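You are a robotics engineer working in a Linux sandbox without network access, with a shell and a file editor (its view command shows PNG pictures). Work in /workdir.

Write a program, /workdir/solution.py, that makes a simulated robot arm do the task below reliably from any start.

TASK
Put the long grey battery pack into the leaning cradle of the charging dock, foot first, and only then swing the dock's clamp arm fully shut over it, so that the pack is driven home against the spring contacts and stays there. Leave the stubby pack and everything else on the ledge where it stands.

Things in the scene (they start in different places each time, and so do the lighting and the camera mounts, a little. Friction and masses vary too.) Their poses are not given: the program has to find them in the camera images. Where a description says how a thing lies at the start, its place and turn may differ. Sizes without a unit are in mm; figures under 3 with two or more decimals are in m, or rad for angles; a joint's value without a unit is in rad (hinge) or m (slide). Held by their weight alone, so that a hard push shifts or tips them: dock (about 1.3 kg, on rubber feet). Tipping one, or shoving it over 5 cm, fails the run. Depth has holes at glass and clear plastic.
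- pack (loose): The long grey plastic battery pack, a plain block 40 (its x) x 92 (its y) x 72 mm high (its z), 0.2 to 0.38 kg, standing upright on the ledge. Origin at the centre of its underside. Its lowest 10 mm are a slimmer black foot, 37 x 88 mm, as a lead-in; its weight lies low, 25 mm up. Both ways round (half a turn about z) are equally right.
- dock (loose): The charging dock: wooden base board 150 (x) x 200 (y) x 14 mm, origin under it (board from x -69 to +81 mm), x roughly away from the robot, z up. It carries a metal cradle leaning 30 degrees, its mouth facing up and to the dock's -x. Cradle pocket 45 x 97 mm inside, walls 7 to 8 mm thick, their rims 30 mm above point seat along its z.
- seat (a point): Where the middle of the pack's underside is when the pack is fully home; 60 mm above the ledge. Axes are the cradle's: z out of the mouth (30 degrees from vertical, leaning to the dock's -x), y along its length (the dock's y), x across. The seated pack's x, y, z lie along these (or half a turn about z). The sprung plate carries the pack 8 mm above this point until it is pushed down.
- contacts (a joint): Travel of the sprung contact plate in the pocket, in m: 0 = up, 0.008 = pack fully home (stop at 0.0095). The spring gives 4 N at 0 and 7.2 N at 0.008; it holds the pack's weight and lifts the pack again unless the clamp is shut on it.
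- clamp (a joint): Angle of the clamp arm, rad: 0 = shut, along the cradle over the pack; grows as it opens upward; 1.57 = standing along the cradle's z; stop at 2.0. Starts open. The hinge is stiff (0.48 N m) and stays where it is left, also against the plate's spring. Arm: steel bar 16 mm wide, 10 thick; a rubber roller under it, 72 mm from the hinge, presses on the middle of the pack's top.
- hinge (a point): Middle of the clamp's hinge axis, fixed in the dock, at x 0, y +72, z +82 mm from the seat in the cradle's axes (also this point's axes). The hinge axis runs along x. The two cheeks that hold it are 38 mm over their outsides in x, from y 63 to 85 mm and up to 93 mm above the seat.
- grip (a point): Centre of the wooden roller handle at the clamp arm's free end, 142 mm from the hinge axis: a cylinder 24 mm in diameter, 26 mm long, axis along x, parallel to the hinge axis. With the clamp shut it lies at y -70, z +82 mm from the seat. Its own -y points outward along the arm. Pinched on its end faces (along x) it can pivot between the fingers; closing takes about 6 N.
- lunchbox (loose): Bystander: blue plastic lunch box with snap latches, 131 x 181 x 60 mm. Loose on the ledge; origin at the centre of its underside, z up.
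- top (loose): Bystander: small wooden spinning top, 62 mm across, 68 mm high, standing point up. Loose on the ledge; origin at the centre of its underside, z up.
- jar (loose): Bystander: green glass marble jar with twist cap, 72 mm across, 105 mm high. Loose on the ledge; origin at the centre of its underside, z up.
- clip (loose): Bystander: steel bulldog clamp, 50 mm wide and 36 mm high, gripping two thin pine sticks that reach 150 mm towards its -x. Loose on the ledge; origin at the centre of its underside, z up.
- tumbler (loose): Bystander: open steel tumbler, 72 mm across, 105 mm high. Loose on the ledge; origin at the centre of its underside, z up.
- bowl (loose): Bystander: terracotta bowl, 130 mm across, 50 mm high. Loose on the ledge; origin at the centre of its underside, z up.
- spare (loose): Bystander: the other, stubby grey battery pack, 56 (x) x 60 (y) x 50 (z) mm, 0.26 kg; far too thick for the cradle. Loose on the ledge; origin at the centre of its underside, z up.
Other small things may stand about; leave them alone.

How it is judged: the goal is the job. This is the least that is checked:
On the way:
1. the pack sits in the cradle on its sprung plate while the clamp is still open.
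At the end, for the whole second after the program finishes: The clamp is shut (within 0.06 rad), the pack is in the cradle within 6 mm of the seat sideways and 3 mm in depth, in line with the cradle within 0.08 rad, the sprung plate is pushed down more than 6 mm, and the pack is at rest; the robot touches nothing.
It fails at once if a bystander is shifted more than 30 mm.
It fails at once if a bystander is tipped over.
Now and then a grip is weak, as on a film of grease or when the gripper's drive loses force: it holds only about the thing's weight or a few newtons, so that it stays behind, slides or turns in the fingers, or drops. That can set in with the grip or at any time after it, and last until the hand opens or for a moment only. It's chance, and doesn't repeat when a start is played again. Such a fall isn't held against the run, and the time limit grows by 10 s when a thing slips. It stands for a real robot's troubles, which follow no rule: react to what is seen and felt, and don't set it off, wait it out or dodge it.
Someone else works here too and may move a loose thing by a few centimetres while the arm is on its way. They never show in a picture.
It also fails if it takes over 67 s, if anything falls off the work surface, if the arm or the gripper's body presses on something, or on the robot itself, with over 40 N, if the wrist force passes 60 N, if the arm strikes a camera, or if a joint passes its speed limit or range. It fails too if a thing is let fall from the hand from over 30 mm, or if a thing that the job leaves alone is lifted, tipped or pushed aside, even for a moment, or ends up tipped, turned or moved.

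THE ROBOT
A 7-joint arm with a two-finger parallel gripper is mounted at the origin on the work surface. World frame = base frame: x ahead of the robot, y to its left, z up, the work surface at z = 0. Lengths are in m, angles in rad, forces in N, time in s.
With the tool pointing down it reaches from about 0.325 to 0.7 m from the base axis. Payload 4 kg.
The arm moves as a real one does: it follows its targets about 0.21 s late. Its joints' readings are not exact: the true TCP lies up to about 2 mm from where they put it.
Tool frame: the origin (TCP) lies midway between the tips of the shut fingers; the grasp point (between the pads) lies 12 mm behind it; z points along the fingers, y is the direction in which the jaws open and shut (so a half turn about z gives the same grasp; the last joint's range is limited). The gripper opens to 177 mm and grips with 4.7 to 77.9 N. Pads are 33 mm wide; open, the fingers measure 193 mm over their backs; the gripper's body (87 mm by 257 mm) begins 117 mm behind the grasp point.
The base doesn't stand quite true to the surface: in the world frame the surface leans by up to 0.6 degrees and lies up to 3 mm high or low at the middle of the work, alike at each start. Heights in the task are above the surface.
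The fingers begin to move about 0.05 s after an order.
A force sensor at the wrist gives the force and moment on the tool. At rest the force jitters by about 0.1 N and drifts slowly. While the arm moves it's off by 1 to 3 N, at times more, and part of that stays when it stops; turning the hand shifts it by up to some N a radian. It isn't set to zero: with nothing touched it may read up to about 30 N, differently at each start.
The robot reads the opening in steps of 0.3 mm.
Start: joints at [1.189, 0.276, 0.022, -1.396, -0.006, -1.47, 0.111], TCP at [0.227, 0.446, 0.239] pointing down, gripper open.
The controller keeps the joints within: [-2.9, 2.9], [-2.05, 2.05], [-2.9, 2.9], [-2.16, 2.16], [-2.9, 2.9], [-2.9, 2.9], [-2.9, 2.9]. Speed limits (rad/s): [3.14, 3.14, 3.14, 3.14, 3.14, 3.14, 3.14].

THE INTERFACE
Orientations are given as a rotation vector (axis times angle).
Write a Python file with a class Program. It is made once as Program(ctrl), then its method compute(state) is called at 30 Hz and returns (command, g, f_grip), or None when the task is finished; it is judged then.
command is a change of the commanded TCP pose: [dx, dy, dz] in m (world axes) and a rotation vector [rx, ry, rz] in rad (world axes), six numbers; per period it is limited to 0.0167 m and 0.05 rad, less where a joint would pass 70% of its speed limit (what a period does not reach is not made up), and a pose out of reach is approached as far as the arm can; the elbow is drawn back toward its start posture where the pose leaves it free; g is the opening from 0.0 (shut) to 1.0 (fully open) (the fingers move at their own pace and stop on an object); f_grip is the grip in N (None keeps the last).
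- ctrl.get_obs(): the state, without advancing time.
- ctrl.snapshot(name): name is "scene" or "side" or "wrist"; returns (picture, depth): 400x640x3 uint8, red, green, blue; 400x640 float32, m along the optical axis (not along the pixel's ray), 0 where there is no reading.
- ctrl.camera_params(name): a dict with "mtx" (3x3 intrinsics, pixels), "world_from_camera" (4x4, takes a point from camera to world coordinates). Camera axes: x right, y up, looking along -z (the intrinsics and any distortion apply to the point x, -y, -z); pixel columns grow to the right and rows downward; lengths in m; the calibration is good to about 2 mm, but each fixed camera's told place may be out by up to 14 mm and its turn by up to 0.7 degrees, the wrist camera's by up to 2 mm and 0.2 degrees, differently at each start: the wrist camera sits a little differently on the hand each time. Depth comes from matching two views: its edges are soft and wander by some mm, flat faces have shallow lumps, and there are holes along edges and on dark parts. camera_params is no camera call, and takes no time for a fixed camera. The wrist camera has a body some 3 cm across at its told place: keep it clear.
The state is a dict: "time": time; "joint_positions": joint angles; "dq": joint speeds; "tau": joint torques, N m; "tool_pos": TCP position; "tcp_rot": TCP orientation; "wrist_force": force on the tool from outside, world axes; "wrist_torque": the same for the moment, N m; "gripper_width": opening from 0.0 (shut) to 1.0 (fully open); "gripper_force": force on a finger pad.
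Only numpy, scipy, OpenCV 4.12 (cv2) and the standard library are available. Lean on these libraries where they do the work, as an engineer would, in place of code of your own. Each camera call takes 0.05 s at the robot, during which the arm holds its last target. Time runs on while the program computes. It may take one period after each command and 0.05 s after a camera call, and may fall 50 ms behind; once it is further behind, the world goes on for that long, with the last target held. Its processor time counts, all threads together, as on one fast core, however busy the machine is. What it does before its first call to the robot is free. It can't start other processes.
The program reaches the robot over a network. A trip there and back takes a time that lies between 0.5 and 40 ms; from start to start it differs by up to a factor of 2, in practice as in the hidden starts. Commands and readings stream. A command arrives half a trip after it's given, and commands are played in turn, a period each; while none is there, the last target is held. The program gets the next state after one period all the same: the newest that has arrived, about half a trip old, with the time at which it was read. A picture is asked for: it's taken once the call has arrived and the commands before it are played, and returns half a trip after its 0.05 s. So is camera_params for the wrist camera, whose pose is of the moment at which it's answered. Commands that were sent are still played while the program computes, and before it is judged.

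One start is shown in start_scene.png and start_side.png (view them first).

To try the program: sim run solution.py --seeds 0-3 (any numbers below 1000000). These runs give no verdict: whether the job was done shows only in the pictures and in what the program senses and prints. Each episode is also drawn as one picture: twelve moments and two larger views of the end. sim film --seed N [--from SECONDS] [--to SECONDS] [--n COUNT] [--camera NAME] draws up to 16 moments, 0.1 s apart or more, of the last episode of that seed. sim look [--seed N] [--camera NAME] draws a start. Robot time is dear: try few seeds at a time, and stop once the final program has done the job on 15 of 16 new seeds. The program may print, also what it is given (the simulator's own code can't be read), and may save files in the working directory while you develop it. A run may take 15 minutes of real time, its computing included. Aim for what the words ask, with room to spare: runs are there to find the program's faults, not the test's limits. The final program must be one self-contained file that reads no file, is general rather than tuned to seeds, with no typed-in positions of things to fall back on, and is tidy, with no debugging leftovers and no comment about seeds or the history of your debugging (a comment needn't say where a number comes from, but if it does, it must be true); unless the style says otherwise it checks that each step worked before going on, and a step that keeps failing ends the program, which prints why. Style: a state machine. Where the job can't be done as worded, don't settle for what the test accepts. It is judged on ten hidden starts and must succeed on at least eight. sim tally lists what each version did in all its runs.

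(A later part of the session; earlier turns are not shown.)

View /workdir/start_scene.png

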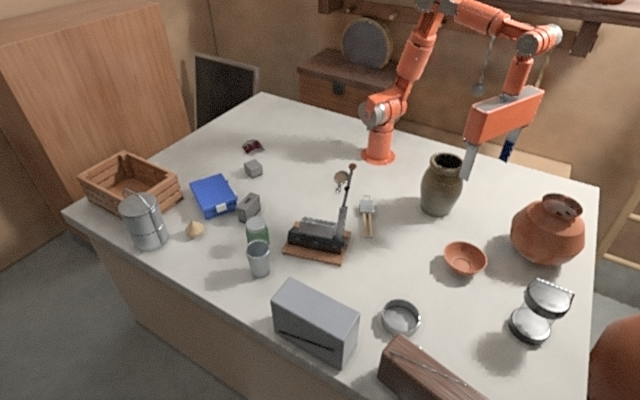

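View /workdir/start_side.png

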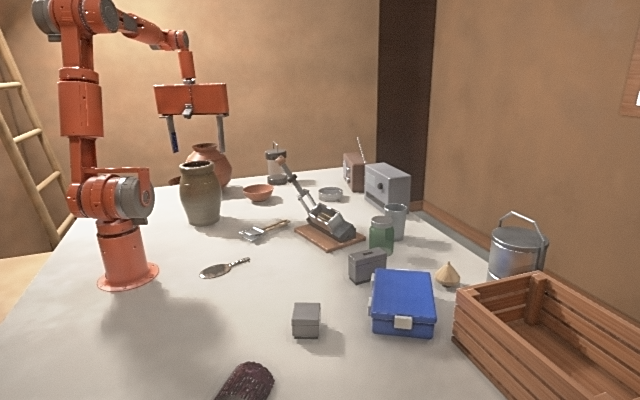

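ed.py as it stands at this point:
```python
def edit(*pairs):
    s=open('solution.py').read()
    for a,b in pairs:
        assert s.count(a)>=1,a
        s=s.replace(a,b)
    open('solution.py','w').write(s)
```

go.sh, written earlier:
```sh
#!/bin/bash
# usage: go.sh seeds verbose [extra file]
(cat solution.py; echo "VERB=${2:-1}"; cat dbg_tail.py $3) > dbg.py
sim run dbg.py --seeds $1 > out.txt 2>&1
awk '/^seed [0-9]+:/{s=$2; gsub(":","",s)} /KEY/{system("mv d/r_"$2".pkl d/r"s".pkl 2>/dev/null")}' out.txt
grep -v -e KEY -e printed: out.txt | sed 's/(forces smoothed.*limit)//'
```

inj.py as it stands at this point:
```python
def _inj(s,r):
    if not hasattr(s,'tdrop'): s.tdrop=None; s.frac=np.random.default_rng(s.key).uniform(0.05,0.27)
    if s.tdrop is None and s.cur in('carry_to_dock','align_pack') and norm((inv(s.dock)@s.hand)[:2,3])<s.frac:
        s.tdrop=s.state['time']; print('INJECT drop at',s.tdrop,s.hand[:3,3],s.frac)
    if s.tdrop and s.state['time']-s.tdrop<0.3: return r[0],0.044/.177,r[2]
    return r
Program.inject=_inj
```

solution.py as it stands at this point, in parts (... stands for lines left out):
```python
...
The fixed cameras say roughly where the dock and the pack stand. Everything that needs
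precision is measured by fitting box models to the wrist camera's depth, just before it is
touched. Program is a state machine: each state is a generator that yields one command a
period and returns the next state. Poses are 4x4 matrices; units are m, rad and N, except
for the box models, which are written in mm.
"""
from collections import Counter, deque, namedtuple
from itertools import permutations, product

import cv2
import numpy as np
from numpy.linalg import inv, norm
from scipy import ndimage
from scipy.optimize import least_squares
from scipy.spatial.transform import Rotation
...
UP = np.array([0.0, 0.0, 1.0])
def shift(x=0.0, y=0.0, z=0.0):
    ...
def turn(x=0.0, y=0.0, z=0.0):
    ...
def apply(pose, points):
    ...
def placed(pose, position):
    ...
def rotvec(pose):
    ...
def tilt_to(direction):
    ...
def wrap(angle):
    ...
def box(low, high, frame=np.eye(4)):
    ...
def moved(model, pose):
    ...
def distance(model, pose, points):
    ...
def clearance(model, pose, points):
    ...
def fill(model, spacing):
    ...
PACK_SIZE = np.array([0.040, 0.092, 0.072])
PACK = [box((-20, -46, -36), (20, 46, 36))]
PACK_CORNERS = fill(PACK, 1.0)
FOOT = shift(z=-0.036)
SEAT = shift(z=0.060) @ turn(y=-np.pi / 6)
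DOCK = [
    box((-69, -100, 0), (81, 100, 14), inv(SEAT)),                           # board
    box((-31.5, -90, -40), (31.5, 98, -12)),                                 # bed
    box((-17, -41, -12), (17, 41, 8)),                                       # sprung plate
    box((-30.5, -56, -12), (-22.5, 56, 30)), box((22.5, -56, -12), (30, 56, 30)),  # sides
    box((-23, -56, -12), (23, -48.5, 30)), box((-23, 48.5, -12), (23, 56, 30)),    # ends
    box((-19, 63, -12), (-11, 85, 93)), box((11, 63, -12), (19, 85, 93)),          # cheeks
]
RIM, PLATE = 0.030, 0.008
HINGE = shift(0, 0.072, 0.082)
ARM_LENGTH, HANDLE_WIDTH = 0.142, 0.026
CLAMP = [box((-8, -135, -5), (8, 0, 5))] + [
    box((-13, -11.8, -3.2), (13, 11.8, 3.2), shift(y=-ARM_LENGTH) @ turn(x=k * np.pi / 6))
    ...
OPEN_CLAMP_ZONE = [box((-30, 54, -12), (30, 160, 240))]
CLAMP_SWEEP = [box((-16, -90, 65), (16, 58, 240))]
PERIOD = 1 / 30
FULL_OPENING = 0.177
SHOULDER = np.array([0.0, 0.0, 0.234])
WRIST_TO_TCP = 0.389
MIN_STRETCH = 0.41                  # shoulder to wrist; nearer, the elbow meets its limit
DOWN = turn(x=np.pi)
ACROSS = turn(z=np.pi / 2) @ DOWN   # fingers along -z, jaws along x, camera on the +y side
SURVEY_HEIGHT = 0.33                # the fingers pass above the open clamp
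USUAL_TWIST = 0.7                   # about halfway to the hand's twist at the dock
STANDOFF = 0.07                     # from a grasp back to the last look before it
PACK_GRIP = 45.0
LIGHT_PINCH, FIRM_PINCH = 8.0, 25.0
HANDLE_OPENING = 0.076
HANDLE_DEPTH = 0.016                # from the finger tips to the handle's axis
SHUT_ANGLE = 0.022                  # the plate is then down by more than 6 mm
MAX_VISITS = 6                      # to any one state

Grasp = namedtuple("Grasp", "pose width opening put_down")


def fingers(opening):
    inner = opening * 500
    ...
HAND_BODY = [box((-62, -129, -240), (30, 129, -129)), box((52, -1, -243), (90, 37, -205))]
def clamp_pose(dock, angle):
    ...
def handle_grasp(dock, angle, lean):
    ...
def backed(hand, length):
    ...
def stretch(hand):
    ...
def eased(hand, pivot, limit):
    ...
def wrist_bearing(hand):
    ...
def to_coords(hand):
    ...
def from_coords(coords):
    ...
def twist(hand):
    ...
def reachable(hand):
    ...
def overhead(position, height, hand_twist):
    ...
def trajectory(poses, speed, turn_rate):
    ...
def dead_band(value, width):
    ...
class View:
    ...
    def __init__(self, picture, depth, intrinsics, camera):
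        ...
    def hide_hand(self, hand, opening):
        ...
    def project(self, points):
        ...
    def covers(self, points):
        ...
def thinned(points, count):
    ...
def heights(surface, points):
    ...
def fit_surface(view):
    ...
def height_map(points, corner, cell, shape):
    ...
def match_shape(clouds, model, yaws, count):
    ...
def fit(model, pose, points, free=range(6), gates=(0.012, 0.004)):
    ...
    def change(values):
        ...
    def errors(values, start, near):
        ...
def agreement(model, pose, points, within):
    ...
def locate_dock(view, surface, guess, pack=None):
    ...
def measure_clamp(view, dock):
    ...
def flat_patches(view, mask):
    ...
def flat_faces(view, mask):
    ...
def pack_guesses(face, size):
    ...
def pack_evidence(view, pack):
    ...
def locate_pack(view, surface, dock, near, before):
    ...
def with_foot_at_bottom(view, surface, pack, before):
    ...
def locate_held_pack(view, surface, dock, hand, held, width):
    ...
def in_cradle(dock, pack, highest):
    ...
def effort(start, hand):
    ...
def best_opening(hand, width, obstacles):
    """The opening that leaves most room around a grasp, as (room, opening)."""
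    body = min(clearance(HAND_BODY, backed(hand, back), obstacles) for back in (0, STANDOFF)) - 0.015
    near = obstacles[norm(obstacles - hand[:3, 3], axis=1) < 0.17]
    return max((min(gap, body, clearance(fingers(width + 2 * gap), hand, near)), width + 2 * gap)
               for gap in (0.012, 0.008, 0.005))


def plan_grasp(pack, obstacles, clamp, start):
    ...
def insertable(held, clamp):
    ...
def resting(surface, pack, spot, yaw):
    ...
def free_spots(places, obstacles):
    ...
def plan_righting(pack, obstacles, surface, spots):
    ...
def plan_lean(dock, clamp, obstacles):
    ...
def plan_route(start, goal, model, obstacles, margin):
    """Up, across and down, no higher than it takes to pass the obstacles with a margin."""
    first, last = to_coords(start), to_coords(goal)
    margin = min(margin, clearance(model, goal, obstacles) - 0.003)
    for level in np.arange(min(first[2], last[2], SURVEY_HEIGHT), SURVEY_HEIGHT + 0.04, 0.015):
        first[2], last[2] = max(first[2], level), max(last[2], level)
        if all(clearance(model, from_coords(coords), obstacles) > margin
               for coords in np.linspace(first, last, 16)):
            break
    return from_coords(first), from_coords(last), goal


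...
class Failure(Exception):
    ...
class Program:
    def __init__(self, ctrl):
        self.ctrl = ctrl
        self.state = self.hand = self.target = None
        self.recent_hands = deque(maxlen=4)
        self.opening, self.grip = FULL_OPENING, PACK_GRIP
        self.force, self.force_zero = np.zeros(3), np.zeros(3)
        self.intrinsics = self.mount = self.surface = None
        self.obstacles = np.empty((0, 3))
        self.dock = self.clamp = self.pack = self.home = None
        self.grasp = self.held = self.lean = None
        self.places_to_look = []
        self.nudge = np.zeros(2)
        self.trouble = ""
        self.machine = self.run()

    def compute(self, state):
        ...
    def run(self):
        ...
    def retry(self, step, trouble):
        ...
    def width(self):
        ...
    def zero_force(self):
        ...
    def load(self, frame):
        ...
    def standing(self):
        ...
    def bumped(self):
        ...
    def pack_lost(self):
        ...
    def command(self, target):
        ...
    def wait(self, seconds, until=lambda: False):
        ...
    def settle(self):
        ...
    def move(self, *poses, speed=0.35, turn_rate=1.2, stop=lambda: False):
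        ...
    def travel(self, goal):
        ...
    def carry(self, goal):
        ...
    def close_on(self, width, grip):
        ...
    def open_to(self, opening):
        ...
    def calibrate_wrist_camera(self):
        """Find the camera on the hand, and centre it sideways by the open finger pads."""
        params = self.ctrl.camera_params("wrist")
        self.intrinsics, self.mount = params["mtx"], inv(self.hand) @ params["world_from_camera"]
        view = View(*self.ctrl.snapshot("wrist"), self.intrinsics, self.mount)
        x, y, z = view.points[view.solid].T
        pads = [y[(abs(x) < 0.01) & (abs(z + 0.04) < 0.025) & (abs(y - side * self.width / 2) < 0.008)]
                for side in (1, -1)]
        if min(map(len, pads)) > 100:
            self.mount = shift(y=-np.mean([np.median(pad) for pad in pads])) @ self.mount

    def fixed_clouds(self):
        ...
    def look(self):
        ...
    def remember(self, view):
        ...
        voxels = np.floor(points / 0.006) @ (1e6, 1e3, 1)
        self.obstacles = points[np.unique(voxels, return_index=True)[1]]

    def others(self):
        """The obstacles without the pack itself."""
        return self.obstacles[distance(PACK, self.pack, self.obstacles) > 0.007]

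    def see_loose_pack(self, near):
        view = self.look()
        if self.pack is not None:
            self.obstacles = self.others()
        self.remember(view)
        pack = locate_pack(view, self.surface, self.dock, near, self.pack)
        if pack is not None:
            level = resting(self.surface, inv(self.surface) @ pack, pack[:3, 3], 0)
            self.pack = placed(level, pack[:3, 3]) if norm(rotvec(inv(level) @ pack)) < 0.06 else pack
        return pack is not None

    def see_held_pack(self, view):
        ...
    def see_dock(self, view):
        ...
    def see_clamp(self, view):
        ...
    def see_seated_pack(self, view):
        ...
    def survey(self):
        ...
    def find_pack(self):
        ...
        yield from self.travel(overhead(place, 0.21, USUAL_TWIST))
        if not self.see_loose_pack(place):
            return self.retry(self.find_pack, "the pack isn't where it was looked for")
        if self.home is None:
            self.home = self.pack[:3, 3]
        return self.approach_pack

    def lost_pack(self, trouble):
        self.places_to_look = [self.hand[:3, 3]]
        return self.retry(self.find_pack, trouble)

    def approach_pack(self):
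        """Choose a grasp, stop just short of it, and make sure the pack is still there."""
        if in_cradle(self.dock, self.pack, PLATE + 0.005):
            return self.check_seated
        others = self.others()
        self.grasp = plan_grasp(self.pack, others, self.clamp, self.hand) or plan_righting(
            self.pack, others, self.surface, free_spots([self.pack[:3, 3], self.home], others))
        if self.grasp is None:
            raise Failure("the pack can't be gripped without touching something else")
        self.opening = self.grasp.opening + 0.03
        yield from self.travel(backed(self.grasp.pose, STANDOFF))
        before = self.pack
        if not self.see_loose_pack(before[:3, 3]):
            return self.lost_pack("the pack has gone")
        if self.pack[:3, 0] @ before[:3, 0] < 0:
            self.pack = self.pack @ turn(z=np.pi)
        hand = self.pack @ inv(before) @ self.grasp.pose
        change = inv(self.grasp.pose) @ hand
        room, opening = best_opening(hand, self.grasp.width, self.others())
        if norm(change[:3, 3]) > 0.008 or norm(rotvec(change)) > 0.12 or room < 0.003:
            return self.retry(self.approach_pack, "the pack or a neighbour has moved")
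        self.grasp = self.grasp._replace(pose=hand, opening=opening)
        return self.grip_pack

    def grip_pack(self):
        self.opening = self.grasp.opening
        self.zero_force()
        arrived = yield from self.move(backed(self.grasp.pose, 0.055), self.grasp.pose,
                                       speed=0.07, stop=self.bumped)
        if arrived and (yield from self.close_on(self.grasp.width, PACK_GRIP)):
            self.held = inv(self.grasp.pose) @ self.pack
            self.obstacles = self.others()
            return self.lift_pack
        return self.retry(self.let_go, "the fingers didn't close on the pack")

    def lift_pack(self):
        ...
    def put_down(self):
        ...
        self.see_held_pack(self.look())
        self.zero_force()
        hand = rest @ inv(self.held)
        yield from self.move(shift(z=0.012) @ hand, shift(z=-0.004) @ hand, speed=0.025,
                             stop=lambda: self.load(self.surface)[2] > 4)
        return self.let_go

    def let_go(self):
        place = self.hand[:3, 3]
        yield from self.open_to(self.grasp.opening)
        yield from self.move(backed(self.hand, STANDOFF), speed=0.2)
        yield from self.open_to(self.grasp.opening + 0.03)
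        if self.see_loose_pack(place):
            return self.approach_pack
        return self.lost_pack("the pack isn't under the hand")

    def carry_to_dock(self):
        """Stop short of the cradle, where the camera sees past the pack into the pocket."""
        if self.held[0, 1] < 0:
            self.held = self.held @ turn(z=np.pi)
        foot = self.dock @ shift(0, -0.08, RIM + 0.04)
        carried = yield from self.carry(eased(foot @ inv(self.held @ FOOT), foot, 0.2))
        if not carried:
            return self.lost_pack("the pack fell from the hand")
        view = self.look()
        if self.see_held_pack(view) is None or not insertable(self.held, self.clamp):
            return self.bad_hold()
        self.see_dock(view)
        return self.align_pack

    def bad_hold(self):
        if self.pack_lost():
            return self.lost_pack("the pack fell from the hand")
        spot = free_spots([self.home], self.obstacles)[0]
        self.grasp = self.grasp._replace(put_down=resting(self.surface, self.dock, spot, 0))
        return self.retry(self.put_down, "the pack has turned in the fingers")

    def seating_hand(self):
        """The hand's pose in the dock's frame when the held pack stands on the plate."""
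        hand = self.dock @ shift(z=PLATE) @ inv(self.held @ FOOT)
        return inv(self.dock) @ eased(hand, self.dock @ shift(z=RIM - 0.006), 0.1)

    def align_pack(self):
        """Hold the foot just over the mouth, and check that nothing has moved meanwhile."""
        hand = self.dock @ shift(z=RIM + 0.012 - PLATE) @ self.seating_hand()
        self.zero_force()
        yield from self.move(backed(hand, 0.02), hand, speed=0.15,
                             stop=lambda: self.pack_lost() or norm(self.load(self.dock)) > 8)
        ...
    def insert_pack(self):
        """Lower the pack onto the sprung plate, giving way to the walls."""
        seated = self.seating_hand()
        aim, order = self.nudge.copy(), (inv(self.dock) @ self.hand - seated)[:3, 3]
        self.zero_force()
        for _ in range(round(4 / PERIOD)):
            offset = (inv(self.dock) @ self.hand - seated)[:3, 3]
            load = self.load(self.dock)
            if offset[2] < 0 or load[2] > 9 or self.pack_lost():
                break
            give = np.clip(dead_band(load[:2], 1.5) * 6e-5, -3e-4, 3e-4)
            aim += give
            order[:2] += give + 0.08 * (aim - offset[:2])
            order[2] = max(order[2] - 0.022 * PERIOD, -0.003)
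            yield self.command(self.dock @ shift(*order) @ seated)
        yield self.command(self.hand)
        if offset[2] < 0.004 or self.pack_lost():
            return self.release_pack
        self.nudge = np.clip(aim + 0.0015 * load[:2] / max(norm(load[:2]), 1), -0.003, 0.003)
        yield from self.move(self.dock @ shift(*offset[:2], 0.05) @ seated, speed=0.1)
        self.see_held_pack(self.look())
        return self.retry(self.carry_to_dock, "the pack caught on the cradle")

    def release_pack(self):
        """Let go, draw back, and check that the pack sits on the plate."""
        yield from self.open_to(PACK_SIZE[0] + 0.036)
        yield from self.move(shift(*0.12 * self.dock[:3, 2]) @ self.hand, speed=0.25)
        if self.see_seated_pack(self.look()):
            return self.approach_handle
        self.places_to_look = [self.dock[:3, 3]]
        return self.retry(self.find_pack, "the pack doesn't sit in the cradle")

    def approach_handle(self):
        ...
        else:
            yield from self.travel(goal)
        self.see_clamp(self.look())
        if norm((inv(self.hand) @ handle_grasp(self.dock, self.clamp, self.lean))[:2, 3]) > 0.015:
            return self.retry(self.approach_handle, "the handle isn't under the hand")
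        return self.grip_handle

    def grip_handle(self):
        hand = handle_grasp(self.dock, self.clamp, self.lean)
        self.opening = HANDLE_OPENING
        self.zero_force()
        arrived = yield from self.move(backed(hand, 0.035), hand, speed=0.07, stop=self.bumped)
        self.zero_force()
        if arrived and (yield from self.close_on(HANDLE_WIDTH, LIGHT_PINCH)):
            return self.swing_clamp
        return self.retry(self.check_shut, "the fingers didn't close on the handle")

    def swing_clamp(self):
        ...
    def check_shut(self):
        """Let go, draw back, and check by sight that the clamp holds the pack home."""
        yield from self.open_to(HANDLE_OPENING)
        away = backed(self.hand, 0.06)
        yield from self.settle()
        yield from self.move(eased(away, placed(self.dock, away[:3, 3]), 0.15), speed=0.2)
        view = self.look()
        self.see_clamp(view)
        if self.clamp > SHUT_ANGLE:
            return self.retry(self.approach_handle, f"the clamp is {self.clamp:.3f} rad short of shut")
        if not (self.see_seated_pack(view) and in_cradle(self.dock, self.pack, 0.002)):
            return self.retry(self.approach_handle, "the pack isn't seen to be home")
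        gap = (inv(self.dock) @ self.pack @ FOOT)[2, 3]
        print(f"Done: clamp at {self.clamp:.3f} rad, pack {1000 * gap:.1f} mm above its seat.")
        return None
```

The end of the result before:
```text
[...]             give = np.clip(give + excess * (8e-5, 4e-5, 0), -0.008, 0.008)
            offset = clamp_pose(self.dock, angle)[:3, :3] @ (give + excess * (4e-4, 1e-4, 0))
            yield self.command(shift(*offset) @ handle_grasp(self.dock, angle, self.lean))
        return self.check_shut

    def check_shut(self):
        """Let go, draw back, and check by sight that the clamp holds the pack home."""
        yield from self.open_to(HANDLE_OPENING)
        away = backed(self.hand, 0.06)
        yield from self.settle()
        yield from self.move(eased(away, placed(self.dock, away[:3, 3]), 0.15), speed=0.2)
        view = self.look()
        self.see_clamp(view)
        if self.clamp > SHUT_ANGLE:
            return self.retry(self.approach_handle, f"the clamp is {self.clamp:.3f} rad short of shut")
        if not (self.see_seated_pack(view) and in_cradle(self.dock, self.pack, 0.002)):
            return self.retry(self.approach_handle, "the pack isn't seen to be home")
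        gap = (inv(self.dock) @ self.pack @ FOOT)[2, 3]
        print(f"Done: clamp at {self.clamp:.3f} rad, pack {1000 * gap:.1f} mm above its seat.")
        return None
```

```bash
cd /workdir; python3 - <<'E'
from ed import edit
edit(("return self.check_seated","return self.approach_handle"),
("in_cradle(self.dock, self.pack, 0.002)","in_cradle(self.dock, self.pack, 0.0025)"),
("margin = min(margin, clearance(model, goal, obstacles) - 0.003)","margin = np.clip(clearance(model, goal, obstacles) - 0.003, 0.015, margin)"),
("for back in (0, STANDOFF)) - 0.015\n","for back in (0, STANDOFF))\n    body -= 0.015                   # tall things are known less exactly\n"),
("""        pads = [y[(abs(x) < 0.01) & (abs(z + 0.04) < 0.025) & (abs(y - side * self.width / 2) < 0.008)]
                for side in (1, -1)]""","""        y = y[(abs(x) < 0.01) & (abs(z + 0.04) < 0.025)]
        pads = [y[abs(y - side * self.width / 2) < 0.008] for side in (1, -1)]"""),
("            self.pack = placed(level, pack[:3, 3]) if norm(rotvec(inv(level) @ pack)) < 0.06 else pack","            lies_flat = norm(rotvec(inv(level) @ pack)) < 0.06\n            self.pack = placed(level, pack[:3, 3]) if lies_flat else pack"),
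('f"the clamp is {self.clamp:.3f} rad short of shut"','f"the clamp is still at {self.clamp:.3f} rad"'),
("    def grip_pack(self):\n",'    def grip_pack(self):\n        """Go down around the pack, close, and check the width that the fingers stop at."""\n'),
("    def let_go(self):\n",'    def let_go(self):\n        """Leave the pack where it stands, draw back, and see how it lies."""\n'),
("    def grip_handle(self):\n",'    def grip_handle(self):\n        """Pinch the handle on its end faces."""\n'),
("    def see_loose_pack(self, near):\n",'    def see_loose_pack(self, near):\n        """Update the obstacles and the pack\'s pose. Returns whether the pack is in view."""\n'),
("    def lost_pack(self, trouble):\n",'    def lost_pack(self, trouble):\n        """Choose the next state when the pack is missing."""\n'),
("    def bad_hold(self):\n",'    def bad_hold(self):\n        """Choose the next state when the pack can\'t be inserted as it is held."""\n'),
)
import re,solution
s=open('solution.py').read();p=solution.Program(None)
print({n for n in re.findall(r'self\.(\w+)',s[s.index('class Program'):]) if n not in dir(p)})
E
cat > inj3.py <<'E'
def _inj(s,r):
    if not hasattr(s,'tdrop'): s.tdrop=None
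    if s.tdrop is None and s.cur=='align_pack' and s.state['time']-s.t0>0.95:
        s.tdrop=s.state['time']; print('INJECT drop')
    if s.tdrop and s.state['time']-s.tdrop<0.4: return r[0],0.05/.177,r[2]
    return r
Program.inject=_inj
E
cat > inj4.py <<'E'
def _inj(s,r):
    if not hasattr(s,'x'): s.x=1; s.nudge=np.array([0.008,0.]) if s.key%2 else np.array([-0.003,-0.008])
    return r
Program.inject=_inj
E
./go.sh 24,25 1 inj3.py | grep -v -e survey -e grip_ -e drawn; ./go.sh 4,7 1 inj4.py | grep -v -e survey -e grip_ -e drawn
```

```text
set()
seed 24: ran (56.4 s, 1.24 s of it while the program computed)
  peaks : {'wrist_N': 18.67, 'joint_speed': 0.44}; upsets: ['pack was moved 35 mm at 4.7 s']
    5.8 find_pack pack [ 454.8 -263.2   37.5    0.1    0.5   89.9] None [0.94]
    7.4 approach_pack pack [ 455.4 -263.6   37.5    0.1    0.5   91. ] 0.064 [0.97]
    10.5 lift_pack held [-0.6  0.   9.1] -0.004 w 0.0399 [0.99]
    13.9 carry_to_dock dock [600.8 191.4  -2.1  -0.2   0.4   4.4] clamp 1.865 [0.99, 0.94, '[ 0.5 -1.4  0.  -0.1]']
    INJECT drop
    15.4 s: the pack has turned in the fingers; going on with put_down.
    15.4 align_pack held [-0.3  0.   9. ] -0.003 w 0.0458 [0.24, 0.48, 0.47, 0.49]
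    15.8 s: the pack fell from the hand; going on with find_pack.
    15.8 put_down held [-0.3  0.   9. ] -0.003 w 0.0006 []
    17.3 find_pack pack [586.7 192.3 102.6  -1.3  30.4   4.2] 0.064 [0.98]
    19.6 approach_pack pack [586.7 193.  102.6  -1.4  30.3   4.8] 0.102 [0.96]
    22.6 lift_pack held [-19.7   0.    4.3] 0.511 w 0.0915 [0.97]
    28.4 put_down held [-19.9   0.    4.1] 0.513 w 0.0915 [0.99]
    30.1 let_go pack [ 456.1 -313.2   38.1    0.4    0.5  154.4] 0.102 [0.97]
    32.5 approach_pack pack [ 455.7 -312.8   37.8    0.4    0.5  153.7] 0.064 [0.97]
    35.6 lift_pack held [-0.3  0.   3.9] 0.002 w 0.0399 [0.99]
    39.0 carry_to_dock dock [600.8 191.4  -2.1  -0.2   0.4   4.4] clamp 1.865 [0.99, 0.94, '[ 0. -0.  0. -0.]']
    40.5 align_pack held [-0.3  0.   3.9] 0.002 w 0.0399 [0.99, 0.86, '[ 0.8  0.5 -0.6  0.4]']
    42.4 insert_pack load [-0.6  0.5  3.7] w 0.0399 bodyclear 0.058 cam 0.030 []
    44.0 release_pack foot [-0.4 -0.3  8.3 -0.1  0.3 -0.7] [1.0]
    45.7 approach_handle dock [601.1 190.8  -2.4  -0.2   0.4   4.5] clamp 1.87 [0.88, '[-0.  -0.6 -0.4  0.1]']
    53.1 swing_clamp load [-0.1 -0.9 15.9] w 0.0258 []
    Done: clamp at 0.002 rad, pack 0.4 mm above its seat.
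    54.9 check_shut dock [599.6 191.6  -2.1  -0.2   0.4   5.3] clamp 0.002 foot [-0.5 -1.7  0.4 -0.2  0.8  0.7] [0.87, '[-1.   0.9  1.   0.7]', 0.93]
    qmax [1.19 0.64 0.34 2.08 0.51 1.74 1.6 ]
seed 25: ran (46.83 s, 0.98 s of it while the program computed)
  peaks : {'wrist_N': 20.82, 'joint_speed': 0.42}
    5.6 find_pack pack [ 402.8 -271.5   39.7   -0.     0.4   42.8] None [0.96]
    7.4 approach_pack pack [ 404.4 -269.3   39.5   -0.     0.4   43.9] 0.064 [0.97]
    10.7 lift_pack held [ 0.5 -0.   7.2] 0.007 w 0.0399 [0.99]
    14.1 carry_to_dock dock [524.8 206.   -0.   -0.2   0.4  -1.5] clamp 1.87 [0.99, 0.95, '[ 1.7 -2.5 -1.7  0. ]']
    INJECT drop
    15.6 s: the pack has turned in the fingers; going on with put_down.
    15.6 align_pack held [ 0.6 -0.   7.1] 0.008 w 0.0493 [0.64, 0.64, 0.64, 0.64]
    20.5 put_down held [ 0.6 -0.   7.1] 0.008 w 0.0428 [0.64, 0.64, 0.64, 0.64]
    22.2 let_go pack [ 382.5 -219.4   39.3   -0.2    0.4    0.4] 0.064 [0.98]
    23.2 approach_pack pack [ 382.1 -219.2   39.3   -0.2    0.4    1.2] 0.064 [0.98]
    26.3 lift_pack held [-0.   0.   3.9] 0.002 w 0.0399 [0.99]
    29.0 carry_to_dock dock [524.8 206.2  -0.   -0.2   0.4  -1.4] clamp 1.87 [0.99, 0.94, '[-0.   0.2  0.   0. ]']
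    30.4 align_pack held [-0.2  0.   3.8] 0.003 w 0.0399 [0.99, 0.86, '[ 0.4  0.1 -0.5  0.2]']
    32.3 insert_pack load [-0.9 -0.7  3.4] w 0.0399 bodyclear 0.058 cam 0.031 []
    34.2 release_pack foot [ 0.2 -1.4  8.1  0.  -0.   1.1] [1.0]
    36.0 approach_handle dock [524.3 205.9  -0.2  -0.2   0.4  -0.8] clamp 1.885 [0.89, '[-0.5 -0.3  0.1  0.5]']
    43.6 swing_clamp load [-0.1  1.5 17.3] w 0.0258 []
    Done: clamp at -0.001 rad, pack 0.2 mm above its seat.
    45.3 check_shut dock [524.2 206.6   0.2  -0.2   0.4  -1.1] clamp -0.001 foot [-0.3 -1.7  0.2 -0.2  0.2  0.4] [0.88, '[ 0.2  0.7  0.4 -0.2]', 0.94]
    qmax [1.19 0.44 0.46 2.16 0.68 1.69 2.07]
2 run
seed 4: ran (47.73 s, 1.14 s of it while the program computed)
  peaks : {'wrist_N': 30.86, 'joint_speed': 0.32}
    5.8 find_pack pack [ 406.9 -240.5   39.6    0.3    0.6  130.2] None [0.96]
    7.2 approach_pack pack [ 406.8 -241.7   38.9    0.3    0.6  129.1] 0.064 [0.98]
    10.4 lift_pack held [-0.1 -0.   3.9] 0.003 w 0.0399 [0.99]
    13.5 carry_to_dock dock [606.7 189.4  -0.6  -0.4   0.4 -14.1] clamp 1.877 [0.99, 0.94, '[ 1.1 -0.9 -2.1  0. ]']
    14.9 align_pack held [-0.  -0.   3.9] 0.003 w 0.0399 [0.99, 0.87, '[ 0.9  0.8 -0.5  0.1]']
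    16.9 s: the pack caught on the cradle; going on with carry_to_dock.
    16.9 insert_pack load [0.1 0.2 0.2] w 0.0399 bodyclear 0.082 cam 0.079 [0.99]
    18.8 carry_to_dock dock [606.7 189.3  -0.5  -0.4   0.4 -14.3] clamp 1.877 [0.99, 0.94, '[ 0.1 -0.1  0.1 -0.2]']
    20.3 align_pack held [-0.4 -0.   3.8] 0.013 w 0.0399 [0.99, 0.86, '[ 0.9  1.  -0.6  0.5]']
    22.8 s: the pack caught on the cradle; going on with carry_to_dock.
    22.8 insert_pack load [-0.1 -0.   0.2] w 0.0399 bodyclear 0.078 cam 0.079 [0.99]
    24.6 carry_to_dock dock [606.6 189.2  -0.5  -0.4   0.4 -14.2] clamp 1.877 [0.99, 0.94, '[-0.1 -0.1  0.   0.1]']
    26.3 align_pack held [-0.3 -0.   3.8] 0.012 w 0.0399 [0.99, 0.88, '[ 0.8  1.  -0.4  0.2]']
    28.8 s: the pack caught on the cradle; going on with carry_to_dock.
    28.8 insert_pack load [ 0.  -0.2 -0.2] w 0.0399 bodyclear 0.078 cam 0.079 [0.99]
    30.6 carry_to_dock dock [606.8 189.4  -0.5  -0.4   0.4 -14. ] clamp 1.877 [0.99, 0.94, '[ 0.1  0.3 -0.   0.2]']
    32.4 align_pack held [-0.  -0.   3.9] 0.012 w 0.0399 [0.99, 0.87, '[ 0.6  0.7 -0.3 -0. ]']
    34.9 s: the pack caught on the cradle; going on with carry_to_dock.
    34.9 insert_pack load [-0.1 -0.1  0.1] w 0.0399 bodyclear 0.079 cam 0.079 [0.99]
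    36.7 carry_to_dock dock [606.8 189.4  -0.5  -0.4   0.4 -14.2] clamp 1.877 [0.99, 0.94, '[ 0.1 -0.  -0.  -0.2]']
    38.1 align_pack held [-0.2 -0.   3.8] 0.014 w 0.0399 [0.99, 0.87, '[ 0.6  0.5 -0.4  0.2]']
    40.6 s: the pack caught on the cradle; going on with carry_to_dock.
    40.6 insert_pack load [ 0.1 -0.1 -0.1] w 0.0399 bodyclear 0.079 cam 0.079 [0.99]
    42.4 carry_to_dock dock [606.5 189.5  -0.5  -0.4   0.4 -14.4] clamp 1.877 [0.99, 0.93, '[-0.3  0.   0.1 -0.2]']
    43.9 align_pack held [-0.3 -0.   3.8] 0.015 w 0.0399 [0.99, 0.87, '[ 1.1  0.4 -0.6  0.4]']
    46.3 s: the pack caught on the cradle; going on with carry_to_dock.
    46.3 insert_pack load [ 0.1 -0.3  0.3] w 0.0399 bodyclear 0.079 cam 0.079 [0.99]
    Stopped in carry_to_dock: it keeps failing: the pack caught on the cradle.
    qmax [1.19 0.41 0.32 2.06 0.67 1.76 1.14]
seed 7: ran (43.74 s, 0.97 s of it while the program computed)
  peaks : {'wrist_N': 19.92, 'joint_speed': 0.35}
    5.9 find_pack pack [ 502.1 -297.4   39.    -0.2    0.6   54.6] None [0.96]
    7.8 approach_pack pack [ 503.7 -295.9   39.    -0.2    0.6   54.2] 0.064 [0.97]
    11.0 lift_pack held [-0.  -0.   4.9] 0.004 w 0.0399 [0.99]
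    14.8 carry_to_dock dock [619.4 186.8  -0.9  -0.5   0.4  -9.1] clamp 1.748 [0.99, 0.94, '[ 2.  -1.9 -1.6  0. ]']
    16.3 align_pack held [-1.8 -0.   7.7] 0.034 w 0.0399 [0.99, 0.86, '[ 0.6  0.3 -0.4  0.4]']
    18.3 s: the pack caught on the cradle; going on with carry_to_dock.
    18.3 insert_pack load [ 0.1 -0.3  0.1] w 0.0399 bodyclear 0.060 cam 0.075 [0.99]
    20.3 carry_to_dock dock [619.5 186.5  -0.8  -0.5   0.4  -9.4] clamp 1.748 [0.99, 0.92, '[ 0.2 -0.3  0.  -0.3]']
    21.8 align_pack held [-1.8 -0.   7.7] 0.035 w 0.0399 [0.99, 0.87, '[ 0.6  0.8 -0.4  0.8]']
    24.1 s: the pack caught on the cradle; going on with carry_to_dock.
    24.1 insert_pack load [-0.1 -0.1 -0.1] w 0.0399 bodyclear 0.062 cam 0.074 [0.99]
    26.1 carry_to_dock dock [620.3 186.8  -0.8  -0.5   0.4  -9.2] clamp 1.748 [0.99, 0.93, '[ 0.6  0.4 -0.4  0.2]']
    27.8 align_pack held [-1.8 -0.   7.7] 0.034 w 0.0399 [0.99, 0.88, '[ 0.9  0.8 -0.3  0.6]']
    29.6 insert_pack load [-0.7  0.2  4.3] w 0.0399 bodyclear 0.056 cam 0.026 []
    31.3 release_pack foot [-0.5 -2.8  8.6 -0.1  0.3 -0.9] [1.0]
    33.1 approach_handle dock [620.6 185.8  -0.2  -0.5   0.4  -8.5] clamp 1.762 [0.88, '[ 0.7 -1.   0.4  0.6]']
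    40.4 swing_clamp load [-1.  -1.4 16.2] w 0.0258 []
    Done: clamp at 0.001 rad, pack 0.4 mm above its seat.
    42.3 check_shut dock [619.7 186.7  -0.8  -0.5   0.4  -8.6] clamp 0.001 foot [-0.4 -0.4  0.4 -0.1  0.3  0.5] [0.87, '[-1.2  0.7 -0.  -0.1]', 0.93]
    qmax [1.19 0.6  0.3  2.05 0.62 1.76 0.69]
2 run
```

```bash
cd /workdir; cat > t6.py <<'E'
import sys,pickle,itertools
from solution import *
np.set_printoptions(precision=2,suppress=True,linewidth=170)
for s in sys.argv[1:]:
  V,Q=pickle.load(open(f'd/r{s}.pkl','rb'))
  for G in [list(g) for n,g in itertools.groupby(Q,lambda q:q['n']) if n=='insert_pack'][:3]:
    D=G[0]['dock'];F=np.array([(q['wrist_force']-G[0]['fz'])@D[:3,:3] for q in G]);k=F[:,2].argmax();print('--',s)
    for i in range(max(k-6,0),min(k+3,len(G))):
        q=G[i];print((inv(D)@q['hand'])[:3,3]*1e3,F[i],(q['wrist_torque']-G[0]['wrist_torque'])@D[:3,:3])
E
python3 t6.py 4 7
```

```text
-- 4
[-3.51 -7.75 71.57] [0.14 0.29 0.06] [-0.    0.02 -0.  ]
[-3.72 -8.14 70.81] [-0.21 -0.02  0.61] [-0.02  0.01 -0.01]
[-3.88 -8.44 70.05] [-0.35  0.11  0.16] [-0.01  0.02 -0.  ]
[-3.94 -8.62 69.37] [-0.64 -0.16  8.09] [-0.12  0.15 -0.01]
[-3.96 -8.54 69.25] [-1.45 -0.62 12.62] [-0.61  0.38 -0.03]
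[-3.89 -8.4  69.05] [-1.49 -0.57 18.05] [-0.89  0.53 -0.05]
[-3.83 -8.09 68.78] [-1.67  0.39 19.11] [-0.75  0.56 -0.06]
[-3.9  -7.93 68.71] [-1.04 -0.02 17.76] [-0.85  0.21 -0.06]
[-3.95 -8.01 68.79] [ 0.17 -0.26 14.36] [-0.61 -0.12 -0.05]
-- 4
[-3.79 -3.76 61.09] [-0.41 -0.19 -0.02] [-0.01  0.01  0.  ]
[-3.79 -3.83 60.31] [-0.5  -0.02  0.44] [ 0.  0. -0.]
[-3.79 -3.9  59.54] [-0.23 -0.46  0.54] [-0.    0.01 -0.  ]
[-3.78 -3.88 59.08] [-0.46 -0.67  9.75] [-0.6   0.32 -0.07]
[-3.8  -3.82 58.94] [-2.06 -1.15 21.33] [-0.79  0.84 -0.02]
[-3.8  -3.81 58.84] [-3.09 -2.52 29.55] [-1.1   1.06 -0.05]
[-3.79 -3.8  58.77] [-3.71 -3.19 34.68] [-1.32  1.45 -0.08]
[-3.81 -3.79 58.82] [-2.48 -2.77 30.29] [-1.22  1.03 -0.11]
[-3.84 -3.78 58.87] [-1.07 -2.63 26.95] [-1.17  0.58 -0.15]
-- 4
[-3.59 -3.97 61.14] [-0.25 -0.01  0.36] [ 0.08 -0.01 -0.  ]
[-3.57 -3.96 60.38] [-0.   -0.14  0.44] [ 0.07 -0.01 -0.  ]
[-3.58 -3.96 59.63] [-0.05 -0.3   0.04] [ 0.09 -0.01 -0.  ]
[-3.57 -3.83 59.14] [-0.37 -0.64  9.23] [-0.49  0.21 -0.08]
[-3.62 -3.77 58.96] [-2.1  -1.15 20.49] [-0.68  0.75  0.  ]
[-3.64 -3.76 58.84] [-2.79 -2.28 29.19] [-0.99  1.01  0.01]
[-3.6  -3.76 58.77] [-3.76 -2.65 35.38] [-1.12  1.34 -0.01]
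[-3.62 -3.76 58.79] [-3.04 -2.34 32.69] [-1.03  1.19 -0.03]
[-3.66 -3.73 58.82] [-2.08 -2.74 30.98] [-1.11  0.9  -0.07]
-- 7
[ 7.09  1.65 76.  ] [ 0.38 -0.42  0.42] [-0.   -0.01 -0.01]
[ 7.3   1.6  75.27] [-0.01  0.09 -0.11] [-0.01 -0.01  0.  ]
[ 7.48  1.58 74.53] [ 0.21  0.06 -0.19] [-0.   -0.01 -0.01]
[ 7.69  1.66 74.12] [-1.88 -0.85 10.13] [-0.46  0.37 -0.02]
[ 8.21  1.9  74.02] [-2.37 -1.59 16.74] [-0.55  0.5  -0.04]
[ 8.89  2.2  73.97] [-2.25 -1.36 21.45] [-0.74  0.54 -0.03]
[ 9.49  2.53 73.92] [-2.   -1.94 24.12] [-0.88  0.54 -0.04]
[ 9.79  2.68 73.96] [-1.75 -1.51 19.94] [-0.86  0.34 -0.05]
[ 9.79  2.66 74.04] [-0.82 -1.87 15.1 ] [-0.77  0.07 -0.03]
-- 7
[ 3.67 -0.42 67.11] [-0.19  0.7   0.53] [ 0.01  0.02 -0.01]
[ 3.75 -0.55 66.35] [-0.07  0.56  0.33] [-0.    0.02 -0.01]
[ 3.81 -0.69 65.56] [-0.06 -0.17  0.43] [-0.01  0.01 -0.01]
[ 3.88 -0.82 64.78] [-0.21 -0.4   0.52] [-0.    0.02 -0.  ]
[ 3.96 -0.92 64.11] [-2.68 -0.47 12.17] [-0.09  0.41  0.01]
[ 4.06 -0.83 64.02] [-3.88 -1.63 18.3 ] [-0.43  0.82  0.04]
[ 4.07 -0.8  63.91] [-5.49 -2.73 25.94] [-0.74  1.13  0.04]
[ 4.43 -0.69 63.68] [-3.89 -2.72 23.07] [-0.8   0.68  0.03]
[ 4.77 -0.62 63.53] [-2.64 -2.13 18.87] [-0.7   0.5   0.03]
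-- 7
[ 1.61  0.2  55.38] [0.61 0.13 0.04] [ 0.   -0.    0.01]
[ 1.6   0.24 54.66] [0.21 0.17 0.16] [ 0.01 -0.01  0.01]
[ 1.6   0.28 53.94] [-0.01  0.43  0.53] [-0.01 -0.01  0.01]
[ 1.56  0.31 53.19] [0.19 0.48 0.56] [-0.01 -0.    0.  ]
[ 1.55  0.34 52.47] [0.41 0.65 0.13] [ 0.01 -0.01  0.01]
[ 1.59  0.39 51.87] [-0.53 -0.11  3.83] [-0.17  0.12 -0.01]
[ 1.7   0.42 51.36] [-0.74 -0.24  4.26] [-0.12  0.15  0.  ]
```

```bash
cd /workdir; python3 - <<'E'
from ed import edit
edit(("import permutations, product","import cycle, permutations, product"),
("self.nudge = np.zeros(2)","self.aims = cycle(INSERTION_AIMS)"),
("self.nudge.copy()","next(self.aims).copy()"),
("        self.nudge = np.clip(aim + 0.0015 * load[:2] / max(norm(load[:2]), 1), -0.003, 0.003)\n",""),
("0.022 * PERIOD","0.015 * PERIOD"),
("MAX_VISITS = 6 ","INSERTION_AIMS = 0.0017 * np.array([(0, 0), (1, 1), (-1, -1), (1, -1), (-1, 1)])  # try by try\nMAX_VISITS = 7 "))
E
cat > inj5.py <<'E'
def release_pack(s):
    H=shift(*s.dock[:3,2]*0.003)@s.dock@s.seating_hand(); out=[]
    for ax in (0,1):
        for sg in (1,-1):
            yield from s.move(H,speed=.02); s.zero_force(); T=s.target
            for k in range(120):
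                yield s.command(shift(*s.dock[:3,ax]*sg*k*1e-4)@T)
                if -sg*s.load(s.dock)[ax]>1.5: break
            out.append((inv(s.dock)@s.hand-inv(s.dock)@H)[ax,3]*1e3)
    print('WALLS',np.round(out,2))
_P.release_pack=release_pack
E
./go.sh 4,7,11,26 0 inj5.py | grep -e WALLS -e seed.*ran
```

```text
seed 4: ran (28.78 s, 0.83 s of it while the program computed)
    WALLS [ 2.67 -2.42  3.04 -2.19]
seed 7: ran (29.82 s, 0.78 s of it while the program computed)
    WALLS [ 2.54 -1.99  2.94 -2.2 ]
seed 11: ran (28.23 s, 0.77 s of it while the program computed)
    WALLS [ 2.72 -1.89  0.41 -3.82]
seed 26: ran (37.27 s, 1.04 s of it while the program computed)
    WALLS [ 3.   -2.18  3.11 -2.  ]
```

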